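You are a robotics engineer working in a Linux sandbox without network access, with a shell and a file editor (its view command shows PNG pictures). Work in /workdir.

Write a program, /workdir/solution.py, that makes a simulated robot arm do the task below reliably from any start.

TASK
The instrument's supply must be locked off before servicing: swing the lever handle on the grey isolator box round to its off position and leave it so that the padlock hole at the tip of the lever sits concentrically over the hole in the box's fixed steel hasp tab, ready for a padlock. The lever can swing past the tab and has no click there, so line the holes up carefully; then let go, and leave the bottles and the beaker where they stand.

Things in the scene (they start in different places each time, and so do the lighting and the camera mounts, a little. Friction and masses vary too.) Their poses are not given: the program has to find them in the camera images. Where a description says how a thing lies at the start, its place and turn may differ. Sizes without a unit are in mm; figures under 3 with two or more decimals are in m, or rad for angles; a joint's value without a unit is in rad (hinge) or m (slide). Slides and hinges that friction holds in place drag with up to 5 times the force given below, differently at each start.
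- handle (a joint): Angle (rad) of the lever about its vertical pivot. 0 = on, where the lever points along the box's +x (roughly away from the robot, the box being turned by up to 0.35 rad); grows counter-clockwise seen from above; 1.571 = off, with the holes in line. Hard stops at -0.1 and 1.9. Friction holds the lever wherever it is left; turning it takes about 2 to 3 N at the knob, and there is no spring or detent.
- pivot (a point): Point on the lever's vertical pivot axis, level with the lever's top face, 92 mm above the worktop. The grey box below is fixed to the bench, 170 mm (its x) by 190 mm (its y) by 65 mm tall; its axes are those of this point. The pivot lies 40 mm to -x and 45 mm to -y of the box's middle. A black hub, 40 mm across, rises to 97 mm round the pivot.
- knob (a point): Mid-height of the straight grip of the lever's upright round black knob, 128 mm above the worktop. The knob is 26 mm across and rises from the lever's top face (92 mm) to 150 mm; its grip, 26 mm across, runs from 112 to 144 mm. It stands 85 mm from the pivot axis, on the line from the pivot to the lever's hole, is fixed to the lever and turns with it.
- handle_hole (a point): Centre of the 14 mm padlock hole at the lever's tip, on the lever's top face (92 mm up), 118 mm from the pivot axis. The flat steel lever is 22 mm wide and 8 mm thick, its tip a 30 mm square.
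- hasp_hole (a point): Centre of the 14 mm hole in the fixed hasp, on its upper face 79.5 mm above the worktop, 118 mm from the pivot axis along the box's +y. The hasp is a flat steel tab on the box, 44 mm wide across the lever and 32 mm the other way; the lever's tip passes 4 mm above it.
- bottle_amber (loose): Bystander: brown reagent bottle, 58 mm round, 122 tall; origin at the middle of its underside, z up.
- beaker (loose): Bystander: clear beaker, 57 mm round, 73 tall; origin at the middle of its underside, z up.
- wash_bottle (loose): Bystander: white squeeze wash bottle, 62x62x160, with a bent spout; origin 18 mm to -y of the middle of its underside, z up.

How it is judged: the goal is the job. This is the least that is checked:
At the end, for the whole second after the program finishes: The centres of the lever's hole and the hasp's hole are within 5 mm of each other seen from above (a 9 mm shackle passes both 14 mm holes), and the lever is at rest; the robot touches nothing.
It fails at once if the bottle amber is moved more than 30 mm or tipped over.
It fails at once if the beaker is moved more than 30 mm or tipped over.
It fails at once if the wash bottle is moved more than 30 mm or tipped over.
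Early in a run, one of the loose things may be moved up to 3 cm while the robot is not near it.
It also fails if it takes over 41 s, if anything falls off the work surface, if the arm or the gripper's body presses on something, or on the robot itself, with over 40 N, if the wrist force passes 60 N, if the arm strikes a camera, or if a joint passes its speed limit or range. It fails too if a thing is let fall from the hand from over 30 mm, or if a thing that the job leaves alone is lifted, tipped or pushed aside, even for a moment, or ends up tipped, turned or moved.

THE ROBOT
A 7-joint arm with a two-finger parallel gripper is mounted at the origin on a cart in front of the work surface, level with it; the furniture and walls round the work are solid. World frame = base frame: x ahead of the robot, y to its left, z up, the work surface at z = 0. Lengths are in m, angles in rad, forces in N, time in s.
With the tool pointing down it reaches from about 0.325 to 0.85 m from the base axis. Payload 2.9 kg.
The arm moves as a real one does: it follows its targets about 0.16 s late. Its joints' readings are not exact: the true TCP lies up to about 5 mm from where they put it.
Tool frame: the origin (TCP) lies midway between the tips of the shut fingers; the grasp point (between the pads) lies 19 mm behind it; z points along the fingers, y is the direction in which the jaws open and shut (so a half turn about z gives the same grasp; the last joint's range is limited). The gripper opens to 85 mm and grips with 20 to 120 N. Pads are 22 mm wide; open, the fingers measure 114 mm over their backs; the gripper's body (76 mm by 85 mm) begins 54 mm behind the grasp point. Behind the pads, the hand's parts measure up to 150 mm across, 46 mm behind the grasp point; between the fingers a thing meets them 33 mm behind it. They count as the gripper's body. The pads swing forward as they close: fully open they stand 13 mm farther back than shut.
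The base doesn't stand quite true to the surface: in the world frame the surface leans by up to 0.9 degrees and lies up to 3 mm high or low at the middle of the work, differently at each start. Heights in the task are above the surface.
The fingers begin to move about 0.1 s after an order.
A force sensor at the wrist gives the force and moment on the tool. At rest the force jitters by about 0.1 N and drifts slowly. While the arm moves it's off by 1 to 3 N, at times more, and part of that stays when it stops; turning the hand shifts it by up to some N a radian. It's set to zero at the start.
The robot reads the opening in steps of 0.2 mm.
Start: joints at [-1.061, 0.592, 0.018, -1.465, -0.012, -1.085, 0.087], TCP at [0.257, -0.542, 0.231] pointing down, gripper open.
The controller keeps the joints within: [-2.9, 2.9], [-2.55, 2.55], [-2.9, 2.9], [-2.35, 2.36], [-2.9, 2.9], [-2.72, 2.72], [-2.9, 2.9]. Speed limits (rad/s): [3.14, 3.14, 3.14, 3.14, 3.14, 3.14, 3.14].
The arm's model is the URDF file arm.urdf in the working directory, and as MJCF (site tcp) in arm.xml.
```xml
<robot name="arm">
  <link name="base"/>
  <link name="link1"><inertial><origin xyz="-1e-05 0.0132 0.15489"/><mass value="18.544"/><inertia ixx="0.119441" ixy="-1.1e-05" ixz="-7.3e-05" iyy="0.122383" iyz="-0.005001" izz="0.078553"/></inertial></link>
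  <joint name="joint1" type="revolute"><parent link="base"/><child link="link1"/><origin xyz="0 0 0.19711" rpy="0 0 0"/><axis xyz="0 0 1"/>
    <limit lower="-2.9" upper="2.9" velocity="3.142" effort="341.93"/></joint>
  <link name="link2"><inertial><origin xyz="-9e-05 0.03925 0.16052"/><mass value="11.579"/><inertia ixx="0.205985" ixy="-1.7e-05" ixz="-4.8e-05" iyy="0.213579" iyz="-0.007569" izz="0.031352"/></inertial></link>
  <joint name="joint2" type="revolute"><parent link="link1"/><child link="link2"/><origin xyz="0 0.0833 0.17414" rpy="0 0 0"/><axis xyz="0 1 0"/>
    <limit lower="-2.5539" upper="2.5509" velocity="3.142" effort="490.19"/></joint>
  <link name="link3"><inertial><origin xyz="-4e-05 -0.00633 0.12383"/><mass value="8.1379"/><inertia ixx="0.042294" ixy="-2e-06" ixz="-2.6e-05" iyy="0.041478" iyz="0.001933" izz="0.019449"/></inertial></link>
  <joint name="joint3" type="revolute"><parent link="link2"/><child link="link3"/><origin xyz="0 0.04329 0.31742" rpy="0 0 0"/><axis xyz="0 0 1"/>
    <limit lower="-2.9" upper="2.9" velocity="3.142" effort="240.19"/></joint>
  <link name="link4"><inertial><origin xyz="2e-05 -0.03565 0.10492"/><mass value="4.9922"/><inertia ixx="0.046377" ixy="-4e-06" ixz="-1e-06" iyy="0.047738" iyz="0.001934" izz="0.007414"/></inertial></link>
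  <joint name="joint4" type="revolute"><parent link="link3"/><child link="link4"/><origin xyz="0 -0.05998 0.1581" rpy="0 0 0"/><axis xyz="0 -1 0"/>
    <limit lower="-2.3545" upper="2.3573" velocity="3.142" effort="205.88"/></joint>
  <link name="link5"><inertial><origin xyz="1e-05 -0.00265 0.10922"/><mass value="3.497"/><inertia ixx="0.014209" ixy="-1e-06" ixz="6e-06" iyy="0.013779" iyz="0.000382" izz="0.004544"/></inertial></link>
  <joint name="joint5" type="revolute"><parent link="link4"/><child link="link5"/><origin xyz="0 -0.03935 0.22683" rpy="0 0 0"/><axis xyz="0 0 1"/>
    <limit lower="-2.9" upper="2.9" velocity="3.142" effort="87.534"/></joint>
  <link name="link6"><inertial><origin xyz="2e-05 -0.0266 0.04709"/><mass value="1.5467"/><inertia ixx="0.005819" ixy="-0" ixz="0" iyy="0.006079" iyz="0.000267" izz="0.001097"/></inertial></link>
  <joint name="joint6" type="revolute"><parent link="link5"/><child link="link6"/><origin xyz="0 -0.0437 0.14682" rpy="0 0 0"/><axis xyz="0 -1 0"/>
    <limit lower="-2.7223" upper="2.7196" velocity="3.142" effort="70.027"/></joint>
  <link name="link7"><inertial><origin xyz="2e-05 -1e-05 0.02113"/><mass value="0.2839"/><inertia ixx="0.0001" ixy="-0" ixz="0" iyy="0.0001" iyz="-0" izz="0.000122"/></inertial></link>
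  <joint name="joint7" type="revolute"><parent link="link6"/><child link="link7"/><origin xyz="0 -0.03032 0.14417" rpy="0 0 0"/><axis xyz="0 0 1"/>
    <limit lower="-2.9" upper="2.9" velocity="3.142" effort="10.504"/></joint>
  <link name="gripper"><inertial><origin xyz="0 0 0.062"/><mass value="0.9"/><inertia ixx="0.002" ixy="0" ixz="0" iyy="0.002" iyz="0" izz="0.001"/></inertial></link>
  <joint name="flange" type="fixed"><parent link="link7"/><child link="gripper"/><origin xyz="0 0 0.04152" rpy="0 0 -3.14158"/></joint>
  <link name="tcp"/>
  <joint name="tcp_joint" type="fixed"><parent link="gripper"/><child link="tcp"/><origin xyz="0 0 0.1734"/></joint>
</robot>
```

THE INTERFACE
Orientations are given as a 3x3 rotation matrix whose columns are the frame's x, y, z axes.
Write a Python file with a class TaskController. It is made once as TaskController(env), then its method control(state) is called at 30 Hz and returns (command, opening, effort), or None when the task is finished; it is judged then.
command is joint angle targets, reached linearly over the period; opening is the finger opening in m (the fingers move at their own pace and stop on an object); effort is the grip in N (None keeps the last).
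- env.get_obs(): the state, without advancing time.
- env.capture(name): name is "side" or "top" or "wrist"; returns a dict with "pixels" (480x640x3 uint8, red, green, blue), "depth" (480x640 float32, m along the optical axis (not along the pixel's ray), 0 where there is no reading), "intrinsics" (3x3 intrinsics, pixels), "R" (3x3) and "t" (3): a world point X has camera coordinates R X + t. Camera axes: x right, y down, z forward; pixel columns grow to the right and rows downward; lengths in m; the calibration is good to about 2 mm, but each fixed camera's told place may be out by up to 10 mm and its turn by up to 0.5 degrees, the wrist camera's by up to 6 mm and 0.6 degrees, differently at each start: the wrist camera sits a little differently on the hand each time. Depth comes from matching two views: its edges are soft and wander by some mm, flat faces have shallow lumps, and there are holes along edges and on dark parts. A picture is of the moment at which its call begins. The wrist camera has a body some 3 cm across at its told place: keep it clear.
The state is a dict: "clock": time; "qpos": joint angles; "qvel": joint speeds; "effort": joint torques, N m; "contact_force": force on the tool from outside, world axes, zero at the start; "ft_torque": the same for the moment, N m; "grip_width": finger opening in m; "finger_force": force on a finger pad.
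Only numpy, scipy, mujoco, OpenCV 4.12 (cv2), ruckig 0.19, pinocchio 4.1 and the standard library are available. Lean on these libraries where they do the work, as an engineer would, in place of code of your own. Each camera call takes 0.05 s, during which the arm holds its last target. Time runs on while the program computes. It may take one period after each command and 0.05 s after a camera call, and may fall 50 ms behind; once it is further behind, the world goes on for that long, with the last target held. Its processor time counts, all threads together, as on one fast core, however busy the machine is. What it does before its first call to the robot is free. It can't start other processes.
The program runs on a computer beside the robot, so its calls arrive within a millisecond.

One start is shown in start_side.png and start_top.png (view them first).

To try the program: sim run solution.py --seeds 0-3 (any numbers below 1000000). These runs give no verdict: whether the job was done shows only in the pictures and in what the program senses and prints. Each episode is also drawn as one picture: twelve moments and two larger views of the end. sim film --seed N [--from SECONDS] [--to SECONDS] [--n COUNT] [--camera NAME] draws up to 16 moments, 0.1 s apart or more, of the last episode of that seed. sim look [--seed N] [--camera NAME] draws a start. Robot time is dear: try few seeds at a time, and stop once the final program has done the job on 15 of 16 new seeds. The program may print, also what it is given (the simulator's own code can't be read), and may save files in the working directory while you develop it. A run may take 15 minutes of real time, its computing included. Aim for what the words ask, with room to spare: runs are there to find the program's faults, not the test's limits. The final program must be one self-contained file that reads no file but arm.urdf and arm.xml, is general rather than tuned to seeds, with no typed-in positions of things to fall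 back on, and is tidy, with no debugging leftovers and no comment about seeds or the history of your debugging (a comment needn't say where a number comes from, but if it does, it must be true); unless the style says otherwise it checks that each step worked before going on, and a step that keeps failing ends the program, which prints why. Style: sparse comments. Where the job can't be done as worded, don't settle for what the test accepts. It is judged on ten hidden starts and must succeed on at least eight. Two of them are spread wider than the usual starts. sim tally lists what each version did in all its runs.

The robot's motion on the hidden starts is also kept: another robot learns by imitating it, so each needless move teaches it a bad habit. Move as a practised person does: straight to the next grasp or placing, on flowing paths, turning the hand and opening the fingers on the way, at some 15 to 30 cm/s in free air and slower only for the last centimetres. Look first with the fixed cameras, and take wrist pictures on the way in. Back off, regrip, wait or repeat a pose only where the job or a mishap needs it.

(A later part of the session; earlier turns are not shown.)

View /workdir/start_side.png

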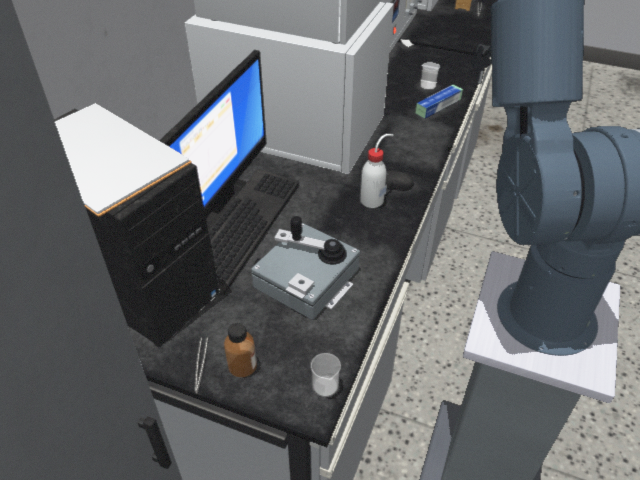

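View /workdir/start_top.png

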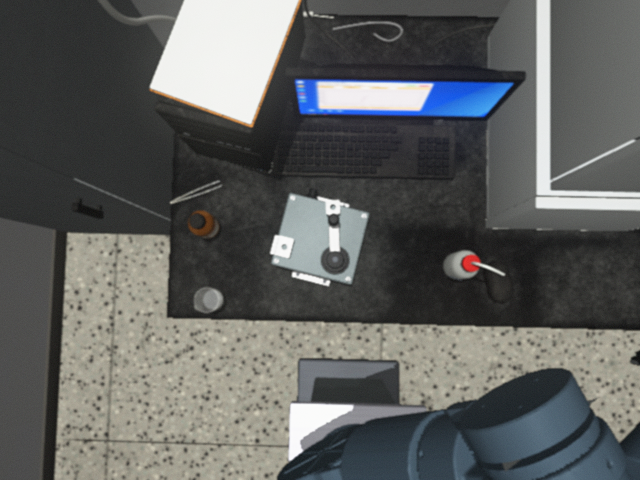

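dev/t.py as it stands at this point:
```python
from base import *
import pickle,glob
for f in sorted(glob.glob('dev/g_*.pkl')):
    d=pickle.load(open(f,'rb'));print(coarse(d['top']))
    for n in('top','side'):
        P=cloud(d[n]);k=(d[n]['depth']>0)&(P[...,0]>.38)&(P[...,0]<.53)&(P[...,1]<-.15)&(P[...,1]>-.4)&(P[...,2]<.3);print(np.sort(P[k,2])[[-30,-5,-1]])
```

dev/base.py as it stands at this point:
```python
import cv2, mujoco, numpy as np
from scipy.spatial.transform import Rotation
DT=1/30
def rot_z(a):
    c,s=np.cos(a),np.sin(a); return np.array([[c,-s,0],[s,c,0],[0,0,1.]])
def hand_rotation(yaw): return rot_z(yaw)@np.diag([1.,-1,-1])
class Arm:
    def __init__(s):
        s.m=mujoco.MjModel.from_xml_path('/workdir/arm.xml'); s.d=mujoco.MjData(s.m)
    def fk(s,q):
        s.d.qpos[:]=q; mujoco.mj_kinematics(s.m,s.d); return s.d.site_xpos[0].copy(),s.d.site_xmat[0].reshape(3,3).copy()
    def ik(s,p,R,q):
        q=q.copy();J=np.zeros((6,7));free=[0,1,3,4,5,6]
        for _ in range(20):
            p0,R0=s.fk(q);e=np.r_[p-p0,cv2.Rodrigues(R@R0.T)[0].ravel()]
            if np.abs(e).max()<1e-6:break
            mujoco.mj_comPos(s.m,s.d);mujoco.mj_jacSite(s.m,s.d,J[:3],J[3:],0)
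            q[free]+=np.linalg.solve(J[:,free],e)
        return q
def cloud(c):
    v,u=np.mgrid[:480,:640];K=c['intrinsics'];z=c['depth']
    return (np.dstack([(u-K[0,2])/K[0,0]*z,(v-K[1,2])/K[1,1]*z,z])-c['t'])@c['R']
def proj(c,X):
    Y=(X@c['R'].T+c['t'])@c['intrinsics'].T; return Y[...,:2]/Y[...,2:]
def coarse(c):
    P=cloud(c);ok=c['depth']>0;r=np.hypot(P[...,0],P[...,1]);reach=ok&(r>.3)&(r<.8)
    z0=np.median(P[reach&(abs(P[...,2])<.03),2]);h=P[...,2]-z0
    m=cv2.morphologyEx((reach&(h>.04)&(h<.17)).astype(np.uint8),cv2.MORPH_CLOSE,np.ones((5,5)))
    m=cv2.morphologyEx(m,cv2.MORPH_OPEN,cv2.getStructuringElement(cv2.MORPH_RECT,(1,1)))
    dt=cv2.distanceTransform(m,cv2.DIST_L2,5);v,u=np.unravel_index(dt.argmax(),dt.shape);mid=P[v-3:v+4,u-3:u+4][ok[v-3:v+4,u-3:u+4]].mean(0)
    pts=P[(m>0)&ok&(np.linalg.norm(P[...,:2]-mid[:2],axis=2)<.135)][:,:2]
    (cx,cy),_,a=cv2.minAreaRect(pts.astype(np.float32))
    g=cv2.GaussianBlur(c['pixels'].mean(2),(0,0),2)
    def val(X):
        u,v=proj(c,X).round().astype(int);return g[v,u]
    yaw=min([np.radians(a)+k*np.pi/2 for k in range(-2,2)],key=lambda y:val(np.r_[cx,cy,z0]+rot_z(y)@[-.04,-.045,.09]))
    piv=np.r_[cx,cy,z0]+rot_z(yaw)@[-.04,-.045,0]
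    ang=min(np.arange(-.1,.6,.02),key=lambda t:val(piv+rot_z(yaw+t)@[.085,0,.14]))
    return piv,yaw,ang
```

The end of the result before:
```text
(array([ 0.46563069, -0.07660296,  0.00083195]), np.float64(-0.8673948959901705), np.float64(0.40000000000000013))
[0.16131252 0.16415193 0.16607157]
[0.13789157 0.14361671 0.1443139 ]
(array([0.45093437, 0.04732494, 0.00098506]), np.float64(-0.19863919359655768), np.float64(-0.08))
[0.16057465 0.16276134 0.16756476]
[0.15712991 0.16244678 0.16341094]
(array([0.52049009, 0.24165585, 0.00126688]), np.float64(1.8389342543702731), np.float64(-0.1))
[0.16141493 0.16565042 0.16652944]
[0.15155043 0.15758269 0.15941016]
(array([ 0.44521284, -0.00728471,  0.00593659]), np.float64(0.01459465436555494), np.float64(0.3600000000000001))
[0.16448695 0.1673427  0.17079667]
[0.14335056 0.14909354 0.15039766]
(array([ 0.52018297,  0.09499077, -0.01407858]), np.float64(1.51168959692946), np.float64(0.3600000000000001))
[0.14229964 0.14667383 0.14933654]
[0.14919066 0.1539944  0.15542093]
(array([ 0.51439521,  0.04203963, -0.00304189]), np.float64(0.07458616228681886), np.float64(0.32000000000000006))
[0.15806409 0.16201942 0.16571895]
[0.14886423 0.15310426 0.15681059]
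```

```bash
cd /workdir; python - <<'E'
for f in('dev/base.py','dev/hover.py'):
    s=open(f).read()
    s=s.replace("key=lambda y:val(np.r_[cx,cy,z0]+rot_z(y)@[-.04,-.045,.09]))","key=lambda y:sum(val(np.r_[cx,cy,z0]+rot_z(y)@[-.04+.02*np.cos(b),-.045+.02*np.sin(b),.09]) for b in range(12)))")
    open(f,'w').write(s)
E
python dev/t.py | grep array; sim run dev/hover.py --seeds 0-2; ls pics dev
```

```text
(array([ 0.46563069, -0.07660296,  0.00083195]), np.float64(-0.8673948959901705), np.float64(0.40000000000000013))
(array([0.45093437, 0.04732494, 0.00098506]), np.float64(-0.19863919359655768), np.float64(-0.08))
(array([0.43985217, 0.21431493, 0.00126688]), np.float64(0.2681379275753766), np.float64(0.08000000000000004))
(array([ 0.44521284, -0.00728471,  0.00593659]), np.float64(0.01459465436555494), np.float64(0.3600000000000001))
(array([ 0.43503604,  0.09502065, -0.01407858]), np.float64(-0.059106729865436636), np.float64(0.020000000000000018))
(array([ 0.51439521,  0.04203963, -0.00304189]), np.float64(0.07458616228681886), np.float64(0.32000000000000006))
seed 0: ran (8.32 s)
  peaks (forces smoothed over 0.04 s; joint_speed as a share of its limit): {'wrist_N': 1.64, 'joint_speed': 0.3}
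  printed:
    [ 0.46635719 -0.08010447  0.00082822] -0.8381068484810513 0.3800000000000001
seed 1: ran (8.32 s)
  peaks (forces smoothed over 0.04 s; joint_speed as a share of its limit): {'wrist_N': 2.2, 'joint_speed': 0.52}
  printed:
    [0.44067806 0.21545592 0.00125143] 0.249829926793086 0.12000000000000002
seed 2: ran (8.32 s)
  peaks (forces smoothed over 0.04 s; joint_speed as a share of its limit): {'wrist_N': 1.87, 'joint_speed': 0.33}
  printed:
    [ 0.44627504 -0.00743559  0.00595526] 0.014057969149255129 0.32000000000000006
seed 0 drawn, picture: /workdir/pics/film_9_0.png
seed 1 drawn, picture: /workdir/pics/film_9_1.png
seed 2 drawn, picture: /workdir/pics/film_9_2.png
3 run
dev:
a.png
b.png
base.py
c.png
g_1799213371540.pkl
g_1799213371629.pkl
g_1799213371681.pkl
g_1799213371754.pkl
g_1799213375957.pkl
g_1799213376013.pkl
grab.py
h_-0.007.pkl
h_-0.080.pkl
h_0.215.pkl
hover.py
t.py
v.py
v2.py

pics:
film_9_0.png
film_9_1.png
film_9_2.png
```

```bash
cd /workdir; cat > dev/t.py <<'E'
from base import *
import pickle,glob
np.set_printoptions(precision=2,suppress=True,linewidth=150)
A=Arm()
for n,f in enumerate(sorted(glob.glob('dev/h_*.pkl'))):
    d=pickle.load(open(f,'rb'));W=d['w']
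    ims=[c['pixels'][...,::-1] for c,_ in W[1:]]
    c=W[3][0];ims.append(cv2.applyColorMap(np.clip(cloud(c)[...,2]/.16*255,0,255).astype(np.uint8)*(c['depth']>0),cv2.COLORMAP_TURBO))
    cv2.imwrite('dev/w%d.png'%n,np.vstack([np.hstack(ims[:3]),np.hstack(ims[3:])]))
    for c,st in W:
        p,R=A.fk(st['qpos']);print('cam',1e3*R.T@(-c['R'].T@c['t']-p),st['clock'],st['grip_width'])
    if n==0:
      for q,st in d['log'][::5]:
        print('%.2f'%st['clock'],1e3*A.fk(q)[0],1e3*(A.fk(st['qpos'])[0]-A.fk(q)[0]),1e3*(st['qpos']-q),st['contact_force'])
E
python dev/t.py
```

View /workdir/dev/w0.png

View /workdir/dev/w2.png

View /workdir/pics/film_9_1.png

```text
cam [  69.65    8.26 -141.66] 0.0 0.085405
cam [  69.67    8.1  -141.64] 2.0333 0.08494
cam [  69.67    8.11 -141.64] 2.55 0.08494
cam [  69.67    8.1  -141.64] 4.1667 0.08494
cam [  69.67    8.1  -141.64] 5.5833 0.02604
cam [  69.67    8.1  -141.64] 6.9333 0.02604
0.00 [ 256.66 -538.62  228.87] [-0.   -0.01 -0.  ] [ -1.05   4.51   0.     8.56   2.08 -10.59  -2.1 ] [0. 0. 0.]
0.27 [ 257.37 -536.04  229.29] [-1.18 -1.87  0.13] [ -4.26   6.57  -0.01  12.62   1.99 -12.63  -1.58] [ 0.21 -0.58  0.13]
0.43 [ 260.7  -523.99  231.23] [ -5.43 -12.    -2.01] [-18.79  19.58  -0.32  29.26   1.6  -12.31   0.73] [-0.59 -0.78 -0.29]
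0.60 [ 268.17 -497.76  235.43] [ -9.05 -27.02  -5.11] [-38.55  43.37  -0.19  61.03   0.96 -19.9    4.65] [-0.5  -0.62 -0.35]
0.77 [ 280.7  -455.94  241.99] [-13.72 -44.12  -7.21] [-65.85  65.71  -0.28  89.93  -0.16 -25.4    7.01] [-0.06 -1.38 -0.6 ]
0.93 [ 298.7  -400.24  250.41] [-19.74 -60.59  -8.65] [-102.22   80.81   -0.48  104.11   -1.65  -23.47    1.39] [-0.65 -1.04 -0.12]
1.10 [ 322.   -334.81  259.63] [-25.56 -72.84  -8.71] [-142.59   81.09   -0.66   95.88   -3.26  -13.39  -11.2 ] [ 0.11 -0.62  0.33]
1.27 [ 349.76 -265.26  268.22] [-30.49 -79.04  -7.11] [-177.68   62.56   -0.8    66.33   -4.55   -0.2   -20.99] [-1.41 -0.85  0.1 ]
1.43 [ 380.48 -197.41  274.6 ] [-33.38 -79.12  -3.94] [-193.55   27.86   -0.91   24.57   -5.17   11.04  -15.98] [ 0.3  -0.01 -1.3 ]
1.60 [ 412.14 -136.24  277.34] [-31.69 -74.09   0.56] [-181.56  -11.89   -0.92  -15.61   -5.01   22.17    9.54] [ 0.19  1.43 -0.32]
1.77 [442.43 -85.13 275.45] [-35.16 -61.74   3.76] [-148.02  -47.1    -0.81  -53.87   -4.06   20.97   53.24] [-0.83  0.57 -1.82]
1.93 [469.2  -45.6  268.62] [-30.49 -48.89  13.02] [-107.07  -72.12   -0.75  -62.75   -3.23   13.38   92.64] [-1.27  0.76  0.23]
2.15 [490.87 -17.42 257.3 ] [-19.84 -25.83  14.64] [-51.49 -61.17   0.48 -46.19  -1.89   1.81 100.35] [ 1.02  2.49 -0.54]
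2.32 [506.74   0.92 242.72] [-22.26 -22.32  20.86] [-40.51 -68.79  -0.32 -41.6   -0.95 -18.92 108.72] [ 0.14  1.51 -0.02]
2.48 [517.05  11.65 226.68] [-17.25 -14.06  22.97] [-23.51 -61.34  -0.27 -26.07   0.02 -30.17   8.45] [-0.48  1.27  0.12]
2.70 [522.81  17.14 211.19] [-7.8  -5.69 15.43] [ -9.29 -32.61  -0.05  -4.62   0.9  -28.49  -9.19] [-0.5   0.97 -0.5 ]
2.87 [525.45  19.49 198.09] [-4.01 -3.15 15.27] [ -5.37 -26.85  -0.17   4.44   1.56 -30.78  -6.92] [-0.76  1.17  0.08]
3.03 [526.36  20.26 188.64] [ 0.88 -0.66 12.22] [ -2.16 -17.03  -0.11  11.57   2.06 -24.61  -3.13] [-0.19  0.88  0.15]
3.20 [526.56  20.42 183.21] [3.34 0.56 8.37] [ -0.67  -9.38  -0.12  12.3    2.34 -15.33  -1.19] [-0.42  0.85  0.2 ]
3.37 [526.58  20.43 181.17] [1.12 0.02 3.41] [-0.24 -3.91 -0.12  4.77  0.42 -6.78 -0.4 ] [-0.2   0.95 -0.01]
3.53 [526.58  20.43 180.96] [0.61 0.07 1.  ] [-0.08 -1.05 -0.12  1.63  0.42 -1.43 -0.13] [ 0.15  0.98 -0.08]
3.70 [526.58  20.43 180.96] [0.35 0.08 0.44] [-0.02 -0.55 -0.13  0.59  0.42 -0.17 -0.04] [-0.33  0.9   0.23]
3.87 [526.58  20.43 180.96] [0.18 0.07 0.26] [ 0.01 -0.38 -0.13  0.26  0.42 -0.01 -0.01] [-0.11  0.76  0.3 ]
4.03 [526.58  20.43 180.96] [0.05 0.05 0.08] [ 0.01 -0.13 -0.13  0.11  0.41  0.01 -0.01] [-0.22  0.94  0.14]
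4.25 [526.57  20.44 180.96] [ 0.11 -0.34  0.09] [ 0.01 -0.01 -0.11  0.04 -1.09  0.    0.04] [-0.3   0.92 -0.02]
4.42 [526.27  21.29 180.96] [ 0.42 -1.2   0.1 ] [-1.68  0.42 -0.12  0.86 -1.1  -0.37  8.99] [-0.    0.84  0.4 ]
4.58 [524.85  24.99 180.96] [ 1.78 -4.26  0.07] [-7.67  2.5  -0.19  4.56 -1.18 -2.04 40.62] [0.01 0.87 0.38]
4.75 [521.42  32.3  180.96] [ 2.97 -8.07 -1.29] [-15.25   7.44  -0.24   8.84  -1.21  -3.99  82.2 ] [-0.12  0.76 -0.12]
4.92 [515.06  42.51 180.96] [  5.64 -11.49  -3.56] [-22.77  16.53  -0.2   17.44  -1.36  -7.3  126.93] [-0.24  0.44 -0.21]
5.08 [505.21  53.81 180.96] [  8.38 -13.26  -6.43] [-27.67  27.67  -0.13  27.32  -1.55 -11.7  163.59] [-0.16  0.81 -1.06]
5.25 [492.34  64.   180.96] [ 12.23 -12.33  -5.99] [-28.09  32.43  -0.15  36.86  -1.84 -15.65 185.55] [0.07 1.35 0.01]
5.42 [478.08  71.39 180.96] [14.25 -9.46 -5.56] [-24.3   34.93  -0.15  41.98  -2.16 -17.72 188.84] [-1.3   1.75 -0.07]
5.58 [464.74  75.53 180.96] [13.74 -5.94 -5.12] [-17.75  33.87  -0.21  40.64  -2.49 -16.96 172.05] [-1.71  2.03  0.45]
5.80 [454.35  77.18 180.96] [10.   -2.82 -4.47] [ -9.64  27.26  -0.36  30.4   -2.8  -12.35 124.7 ] [-0.54  0.86 -0.2 ]
5.97 [447.97  77.55 180.95] [ 6.45 -1.57 -4.5 ] [-5.16 22.4  -0.36 21.23 -2.95 -8.47 88.27] [-1.61  1.21 -0.13]
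6.13 [445.43  77.56 180.96] [ 2.28 -1.05 -4.1 ] [-1.55 15.05 -0.41  9.69 -3.03 -3.63 42.38] [-1.22  0.91 -0.14]
6.30 [445.15  77.56 180.96] [-0.17 -1.05 -3.07] [-0.02  8.43 -0.44  2.08 -3.05 -0.66 10.43] [-0.78  0.75 -0.4 ]
6.47 [445.15  77.56 180.96] [ 0.21 -0.92 -0.84] [ 0.1   2.6  -0.47  0.52 -3.07  0.05  1.61] [-1.12  1.    0.03]
6.63 [445.15  77.56 180.96] [ 0.34 -0.88 -0.13] [ 0.1   0.81 -0.45  0.18 -3.06  0.06  0.26] [-1.33  0.91 -0.34]
6.80 [445.15  77.56 180.96] [ 0.09 -0.44 -0.08] [ 0.1   0.39 -0.43  0.04 -1.13  0.05  0.06] [-1.02  1.03 -0.39]
cam [  69.72    8.35 -141.88] 0.0 0.085405
cam [  69.67    8.12 -141.65] 2.0333 0.08494
cam [  69.67    8.12 -141.65] 2.55 0.08494
cam [  69.67    8.12 -141.65] 4.1667 0.08494
cam [  69.67    8.11 -141.65] 5.5833 0.02604
cam [  69.66    8.12 -141.65] 6.9333 0.02604
cam [  69.76    8.37 -142.1 ] 0.0 0.085405
cam [  69.67    8.12 -141.64] 2.0333 0.08494
cam [  69.67    8.12 -141.64] 2.55 0.08494
cam [  69.67    8.12 -141.65] 4.1667 0.08494
cam [  69.67    8.11 -141.65] 5.5833 0.02604
cam [  69.67    8.11 -141.65] 6.9333 0.02604
```

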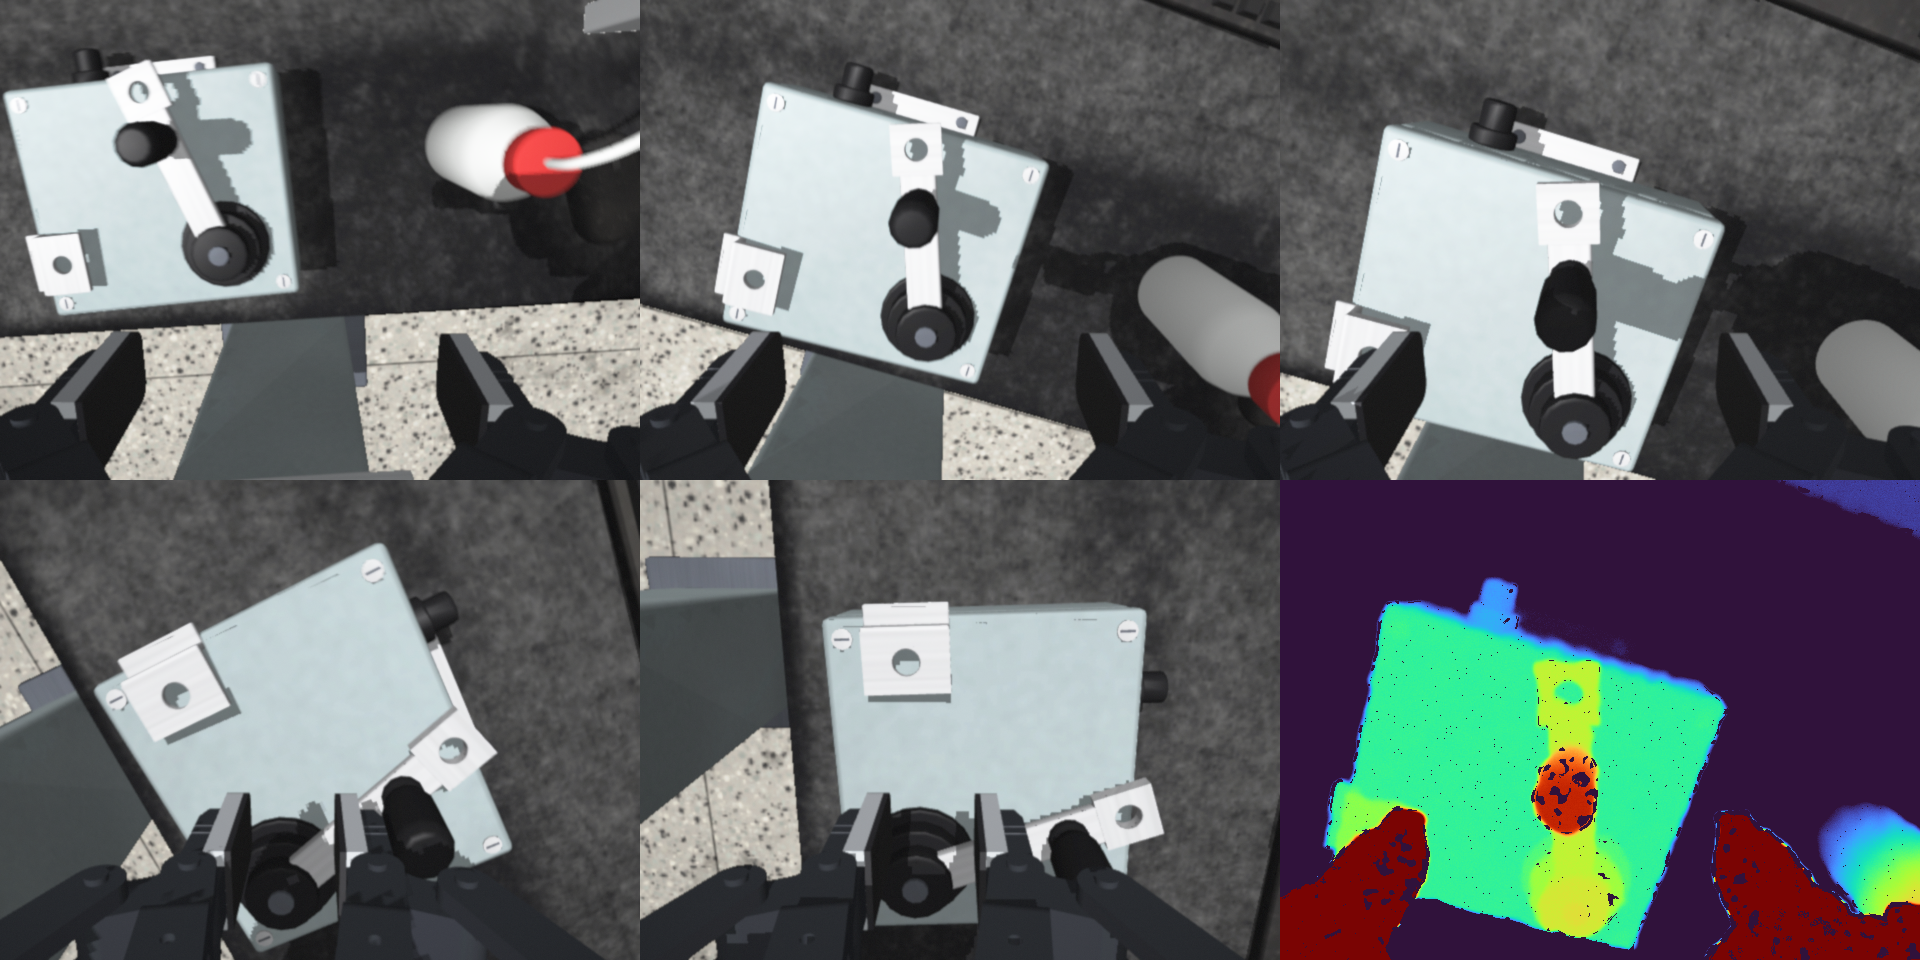

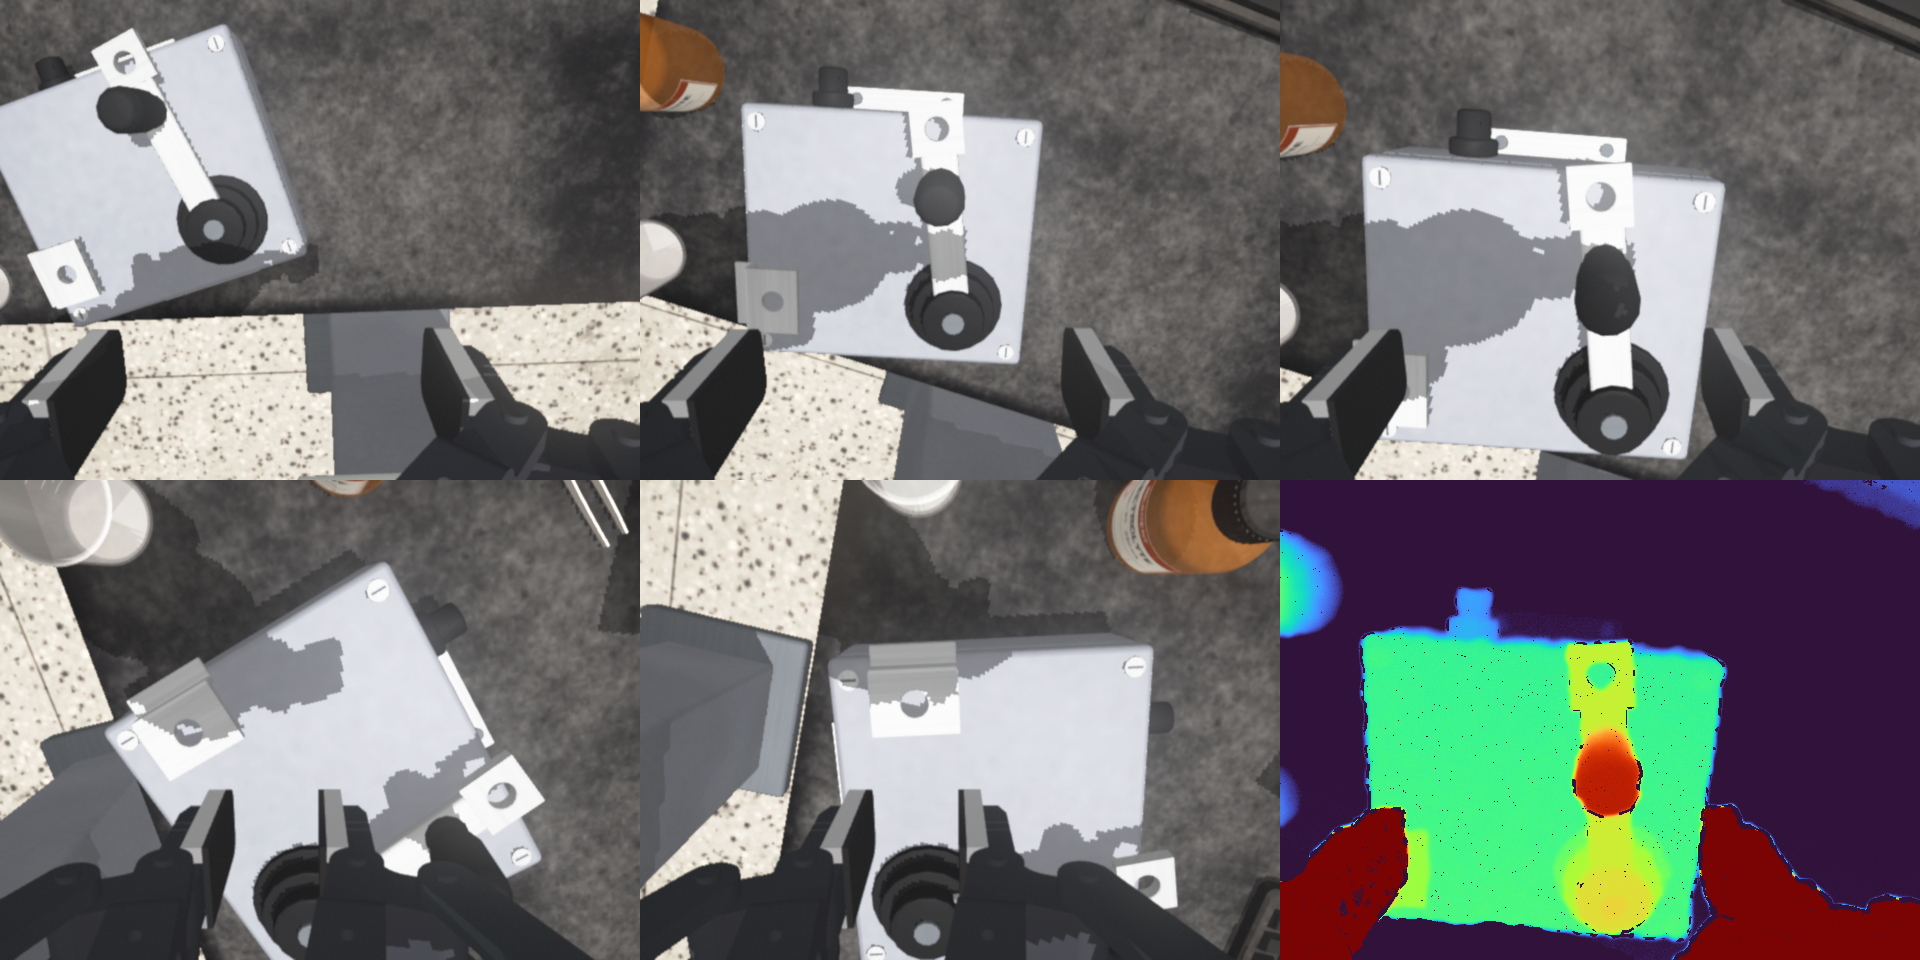

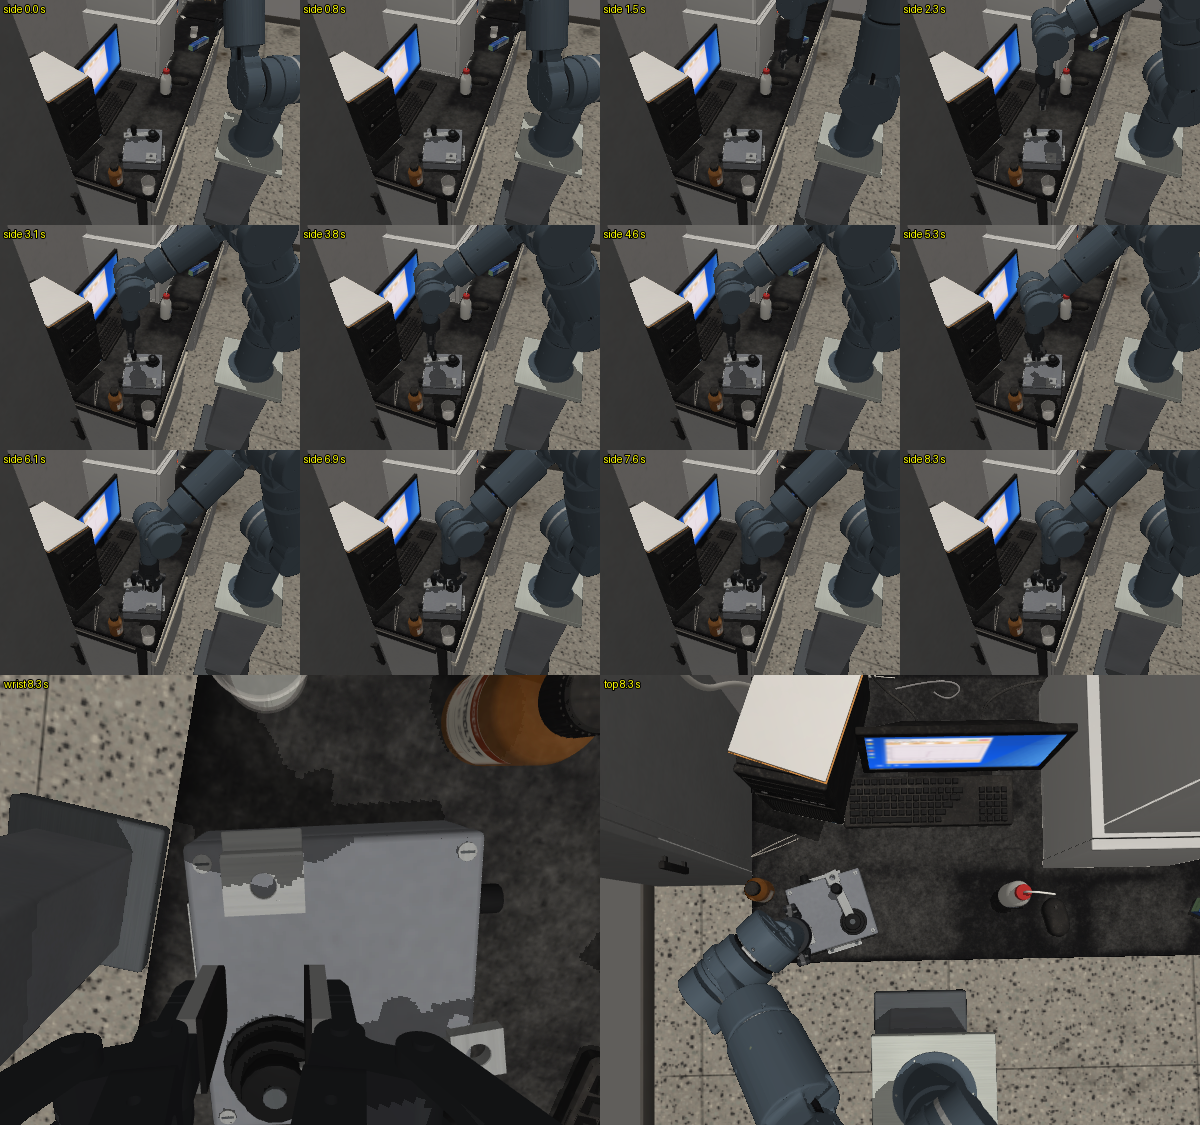

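```bash
cd /workdir; cat > dev/t.py <<'E'
from base import *
import pickle,glob
np.set_printoptions(precision=1,suppress=True,linewidth=170)
A=Arm()
for n,f in enumerate(sorted(glob.glob('dev/h_*.pkl'))):
    d=pickle.load(open(f,'rb'));L=d['log']
    t=np.array([s['clock'] for _,s in L]);Q=np.array([s['qpos'] for _,s in L]);C=np.array([q for q,_ in L]);V=np.array([s['qvel'] for _,s in L])
    for j in range(7):
        k=(abs(V[:,j])>.03)&(t>.3)
        if k.sum()<10: continue
        X=np.c_[V[k,j],np.sign(V[k,j]),np.gradient(V[:,j],t)[k]];c=np.linalg.lstsq(X,(C-Q)[k,j],rcond=None)[0];print(j,c*1e3,np.std(X@c-(C-Q)[k,j])*1e3)
    Cd=np.array([np.interp(t-.16,t,C[:,j]) for j in range(7)]).T
    if n!=1:
      for i in list(range(80,200,4)):print('%.2f'%t[i],1e3*(Cd-Q)[i],1e2*V[i],1e3*(A.fk(Q[i])[0]-A.fk(Cd[i])[0]),L[i][1]['effort'][[0,1,3]])
E
python dev/t.py
```

```text
0 [186.3   0.8  13.5] 3.4468699929131423
1 [162.4   8.8  19.1] 7.952071360923449
3 [180.3   3.2  12.6] 4.68777777136122
5 [173.7   1.4   5.3] 3.1965881247877217
6 [186.6   1.1  11.6] 6.672486478476569
2.87 [ 1.7  6.3  0.2  1.7 -0.9  4.1  2.7] [ 3.7 15.8 -0.1 -0.3 -0.1 17.1  4.4] [-1.5 -0.9  2.7] [ 21.3 -24.   34. ]
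3.00 [ 1.1  4.2  0.1 -3.3 -1.5  4.5  1.8] [ 2.  13.4  0.  -0.1 -0.1 15.8  2.6] [ 0.9 -0.1  3.1] [ 21.5 -33.   18.6]
3.13 [ 0.6  2.4  0.1 -8.9 -1.8  3.8  1. ] [ 0.9  8.5  0.2 -2.4 -0.1 13.3  1.3] [4.2 0.6 3.8] [ 22.1 -35.4   0.3]
3.27 [ 0.3  1.6  0.1 -5.2 -0.7  3.2  0.5] [ 0.2  5.2 -0.  -6.5 -2.2  8.5  0.6] [2.2 0.2 2.3] [ 22.2 -34.7   5.6]
3.40 [ 0.2  1.1  0.1 -2.5 -0.4  2.   0.2] [ 0.1  2.7  0.  -2.7  0.   4.7  0.2] [1.  0.1 1.3] [ 22.3 -34.    5.1]
3.53 [ 0.1  0.8  0.1 -1.4 -0.4  1.   0.1] [ 0.1  0.8  0.  -1.2  0.1  1.7  0.1] [0.6 0.1 0.8] [ 22.4 -32.5   4.7]
3.67 [ 0.   0.6  0.1 -0.7 -0.4  0.3  0. ] [ 0.1  0.   0.  -0.4 -0.1  0.4  0. ] [0.4 0.1 0.5] [ 22.3 -30.4   4.4]
3.80 [ 0.   0.5  0.1 -0.4 -0.4  0.   0. ] [ 0.  -0.   0.  -0.2 -0.   0.  -0. ] [0.3 0.1 0.3] [ 22.3 -29.6   4.3]
3.93 [-0.   0.3  0.1 -0.2 -0.4  0.   0. ] [ 0.   0.2  0.1 -0.1 -0.1 -0.  -0.2] [0.1 0.1 0.2] [ 22.3 -30.    4.3]
4.07 [-0.   0.1  0.1 -0.1 -0.4 -0.   0. ] [-0.   0.  -0.1  0.  -0.   0.   0. ] [0.  0.  0.1] [ 22.3 -30.1   4.3]
4.25 [-0.   0.   0.1 -0.   1.1 -0.   0. ] [ 0.1 -0.   0.1  0.1  0.  -0.1  0. ] [ 0.1 -0.3  0.1] [ 22.3 -29.9   4.2]
4.38 [ 0.   0.   0.1 -0.1  1.1 -0.  -0. ] [ 0.1 -0.   0.1  0.1  0.  -0.1 -0.1] [ 0.1 -0.4  0.1] [ 22.9 -30.1   4. ]
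4.52 [ 0.5 -0.2  0.2 -0.4  1.1  0.1 -3.1] [ 0.7  0.1 -0.6  0.1 -0.1 -0.2 -6.2] [ 0.2 -0.7  0.1] [ 25.3 -33.2   2. ]
4.65 [ 0.4 -1.   0.2 -0.2  1.1  0.9 -2.6] [  3.7   0.2  -0.3  -3.2   0.1  -0.2 -20.9] [-0.3 -0.7 -0.4] [ 24.5 -45.1   3.5]
4.78 [ 1.1 -3.3  0.2 -0.4  1.2 -0.6 -5.7] [  7.1  -0.2   0.   -3.4   0.    2.9 -38.1] [-0.1 -1.  -1.6] [ 26.  -69.9   2.9]
4.92 [  2.2  -7.7   0.2  -1.3   1.2  -0.  -11. ] [ 10.3  -0.2   0.1  -7.1   0.    3.1 -57.4] [-0.5 -1.7 -3.6] [  26.7 -107.4    1.9]
5.05 [  3.2 -13.5   0.1  -2.1   1.3   0.3 -16.5] [ 13.2  -4.3  -0.1 -11.3   0.    4.8 -75.3] [-1.2 -2.3 -6.3] [  26.9 -131.9    1.5]
5.18 [  3.8 -14.4   0.1  -3.6   1.5   0.9 -21.6] [ 15.   -8.7  -0.1 -15.3  -0.    6.9 -89.5] [-0.6 -2.5 -6.2] [  25.6 -123.     0.4]
5.32 [  4.1 -14.5   0.1  -5.1   1.7   1.5 -25.8] [ 15.3 -10.8   0.  -19.    0.    8.6 -98.3] [ 0.2 -2.5 -5.8] [  24.5 -119.7    0.1]
5.45 [  3.8 -14.8   0.2  -6.1   1.9   2.  -28.4] [  14.   -12.4    0.   -21.7    0.1    9.6 -100.8] [ 0.7 -2.4 -5.5] [  23.3 -117.     0.3]
5.58 [  3.2 -14.6   0.2  -6.7   2.2   2.3 -29.2] [ 11.6 -12.9  -0.1 -22.4   0.1   9.6 -96.3] [ 1.  -2.  -5.1] [  22.2 -112.6    0.8]
5.77 [  3.1 -15.    0.4  -9.4   2.6   3.5 -39.9] [  5.4  -7.6  -0.2 -14.2   0.    6.8 -66.9] [ 2.1 -1.8 -4.4] [  23.2 -107.6   -0.1]
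5.90 [  1.2 -13.3   0.3  -5.3   2.7   1.5 -21.2] [  5.   -8.9  -0.2 -16.3   0.    6.4 -63.9] [ 0.6 -1.3 -4.6] [  22.  -108.2    1.7]
6.03 [  0.6 -12.3   0.4  -4.3   2.9   1.4 -19.5] [  3.4  -7.3  -0.  -11.6  -0.1   5.  -47.1] [ 0.2 -1.1 -4.3] [  21.4 -100.2    3.2]
6.17 [  0.  -11.    0.4  -2.8   3.    0.8 -14.2] [  1.6  -4.   -0.   -6.7  -0.    2.7 -27.8] [-0.2 -1.  -4.1] [  21.4 -101.8    3.6]
6.30 [-0.1 -8.   0.4 -1.4  3.   0.4 -7.6] [  0.3  -4.6   0.   -2.3   0.    0.9 -10.9] [-0.4 -1.1 -3.1] [  22.1 -103.8    3.7]
6.43 [-0.1 -3.4  0.5 -0.6  3.1 -0.  -2.3] [-0.  -2.7 -0.1 -0.3 -0.2 -0.  -2.6] [ 0.1 -0.9 -1.2] [ 22.  -98.4   2.7]
6.57 [-0.1 -1.2  0.5 -0.3  3.1 -0.1 -0.5] [ 0.  -0.8 -0.1 -0.2 -0.1 -0.  -0.6] [ 0.3 -0.9 -0.3] [  21.5 -100.3    2.6]
6.70 [-0.1 -0.6  0.4 -0.1  3.1 -0.1 -0.1] [ 0.1 -0.3 -0.2 -0.2 -0.  -0.1 -0.1] [ 0.3 -0.9 -0.1] [  21.2 -102.1    2.7]
6.83 [-0.1 -0.3  0.4 -0.   0.8 -0.1 -0. ] [ 0.  -0.2 -0.   0.   0.2  0.  -0.1] [ 0.1 -0.4 -0.1] [  21.  -102.4    2.7]
0 [183.   1.  12.] 2.936598642652162
1 [147.    7.5  18.1] 6.747181131330684
3 [178.4   2.   11.9] 4.109656838638804
5 [171.9   1.7   4.6] 3.136335037070605
6 [188.7  -0.4  11.9] 3.357797558720334
0 [186.2   1.8  14.7] 3.977841881997072
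1 [172.3   9.3  18.2] 9.655143138601664
3 [185.2   4.3  13.1] 7.008161366735403
5 [194.    1.6   9.1] 3.9088502333720823
6 [184.6   2.   12.2] 6.756739486833145
2.87 [ 1.   8.2 -0.   3.8 -0.6  3.6  1.5] [ 1.9 17.8  0.   2.1 -0.3 15.5 -0. ] [-1.7 -1.4  3.4] [ 21.6 -31.6  36.8]
3.00 [ 0.6  4.7 -0.1  0.8 -0.5  4.1  2.5] [ 0.8 14.1  0.2  0.1 -0.6 14.5  4.9] [-0.9 -0.8  2.4] [ 22.  -42.5  32.5]
3.13 [ 0.4  2.5 -0.1 -4.2 -0.3  3.7  1.3] [ 0.4  8.7  0.  -0.1 -0.4 11.9  1. ] [1.4 0.7 2.7] [ 22.2 -43.6  17.1]
3.27 [ 0.2  1.9 -0.1 -8.5 -0.1  2.8  0.7] [ 0.1  4.5 -0.  -2.3 -0.4  8.7  0.6] [3.7 2.1 3.6] [ 22.3 -41.5   1.9]
3.40 [ 0.1  1.3 -0.1 -4.5 -0.1  2.1  0.4] [ 0.   2.6 -0.1 -4.9 -0.2  4.2  0.3] [1.8 1.1 2.1] [ 22.3 -40.8   6.8]
3.53 [ 0.   0.8 -0.1 -2.1 -0.2  1.   0.2] [ 0.   0.8 -0.  -1.4 -0.1  1.9  0.2] [0.8 0.6 1. ] [ 22.2 -40.    6.1]
3.67 [-0.   0.6 -0.1 -1.1 -0.2  0.3  0.1] [ 0.   0.1 -0.2 -0.6 -0.1  0.4  0. ] [0.6 0.4 0.7] [ 22.2 -37.6   5.6]
3.80 [-0.   0.5 -0.1 -0.6 -0.2  0.   0.1] [ 0.1  0.1  0.  -0.3  0.  -0.   0. ] [0.3 0.3 0.4] [ 22.2 -36.7   5.5]
3.93 [-0.   0.3 -0.1 -0.3 -0.2  0.   0. ] [-0.1  0.2 -0.1 -0.1 -0.  -0.1 -0.1] [0.1 0.2 0.2] [ 22.1 -37.1   5.5]
4.07 [-0.   0.1 -0.1 -0.1 -0.2 -0.   0. ] [-0.1  0.2 -0.  -0.2  0.   0.1 -0. ] [0.  0.1 0.1] [ 22.1 -37.2   5.5]
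4.25 [-0.   0.  -0.1 -0.1 -0.2 -0.   0. ] [-0.  -0.1 -0.   0.  -0.  -0.1 -0. ] [-0.   0.1  0. ] [ 22.  -37.1   5.5]
4.38 [-0.   0.  -0.1 -0.  -0.2 -0.  -0. ] [ 0.1  0.   0.   0.   0.1  0.1 -0. ] [-0.   0.1  0. ] [ 22.6 -37.    5.5]
4.52 [ 0.6  0.   0.   0.  -0.2 -0.1 -2.9] [  0.7   0.2  -0.7   0.1  -0.3   0.  -11.3] [ 0.1 -0.3 -0. ] [ 25.3 -36.9   6. ]
4.65 [ 0.5  0.  -0.   0.4 -0.2 -0.2 -2.7] [  4.2   0.   -0.3  -0.   -0.1  -0.1 -24.4] [-0.1 -0.3 -0.1] [ 24.8 -37.1   7.5]
4.78 [ 1.3 -0.   0.   0.8 -0.2 -0.4 -6.7] [  7.7   0.1   0.    0.1   0.1  -0.1 -44.5] [ 0.  -0.8 -0.3] [ 26.7 -38.1   7.9]
4.92 [  2.6  -0.6   0.   -0.3  -0.2   0.1 -12.9] [ 11.6   0.1   0.1  -0.1  -0.2  -0.  -67. ] [ 0.7 -1.3 -0.2] [ 27.4 -46.7   2.3]
5.05 [  3.7  -3.1   0.   -1.2  -0.1   1.4 -19.4] [ 15.1   0.5   0.1  -5.3  -0.1   5.  -87.5] [ 0.6 -2.1 -1.4] [ 27.2 -72.9   3.6]
5.18 [  4.6  -8.8  -0.   -2.6  -0.    0.7 -25.2] [  17.8    0.     0.    -9.6    0.1    4.5 -103.5] [ 0.8 -2.5 -4.3] [  26.4 -124.2    1.9]
5.32 [  5.1 -15.5  -0.2  -3.9  -0.    1.6 -29.9] [  18.6   -7.1   -0.2  -15.3   -0.2    7.3 -113.2] [ 0.3 -3.2 -7.6] [  25.7 -143.1    2.2]
5.45 [  4.9 -16.1  -0.1  -5.9   0.2   2.4 -32.7] [  17.8  -11.4   -0.1  -19.9   -0.1    9.3 -115.3] [ 1.  -2.6 -7.2] [  23.6 -130.5    1.2]
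5.58 [  4.3 -15.9  -0.1  -7.2   0.4   3.  -33.4] [  15.4  -12.4   -0.   -22.7   -0.1   10.5 -109.7] [ 1.4 -1.9 -6.6] [  22.2 -124.7    1.6]
5.77 [  4.4 -16.5   0.1 -10.8   0.7   4.9 -45.3] [  7.3  -8.1  -0.7 -15.6  -0.1   7.7 -75.9] [ 2.6 -1.2 -5.7] [  23.1 -119.6    0.8]
5.90 [  1.9 -14.8  -0.   -6.5   0.7   2.7 -24.1] [  7.7  -9.8  -0.3 -18.3  -0.    8.1 -72.3] [ 0.7 -0.9 -6. ] [  21.2 -120.2    3. ]
6.03 [  1.2 -13.8   0.1  -5.6   0.9   2.5 -22.2] [  5.2  -7.8   0.1 -13.5   0.    6.2 -53.4] [ 0.3 -0.8 -5.6] [  20.6 -111.4    4.6]
6.17 [  0.4 -12.5   0.1  -4.    1.    1.8 -16.2] [  2.7  -4.3   0.1  -7.9  -0.    3.6 -30.7] [-0.2 -0.8 -5.3] [  20.8 -109.     5.1]
6.30 [ -0.  -10.    0.1  -2.    1.    1.   -8.7] [  0.6  -4.9  -0.2  -3.   -0.    1.3 -12.4] [-0.6 -0.9 -4.5] [  21.3 -117.7    5.4]
6.43 [-0.1 -4.6  0.2 -0.9  1.1  0.3 -2.7] [-0.1 -3.5 -0.  -0.4 -0.1  0.3 -3.1] [-0.1 -0.5 -2. ] [  21.7 -109.8    4.2]
6.57 [-0.1 -1.6  0.2 -0.5  1.1  0.1 -0.6] [-0.  -1.2  0.1 -0.3 -0.1  0.1 -0.6] [ 0.2 -0.3 -0.6] [  21.2 -110.4    4. ]
6.70 [-0.  -0.7  0.2 -0.2  1.1  0.  -0.2] [ 0.  -0.4 -0.  -0.2  0.1 -0.  -0.2] [ 0.2 -0.3 -0.2] [  21.  -112.8    4.1]
6.83 [-0.  -0.4  0.2 -0.1  1.1  0.  -0.1] [ 0.1 -0.2 -0.  -0.1 -0.   0.1 -0.2] [ 0.2 -0.3 -0.1] [  20.9 -113.4    4.1]
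```

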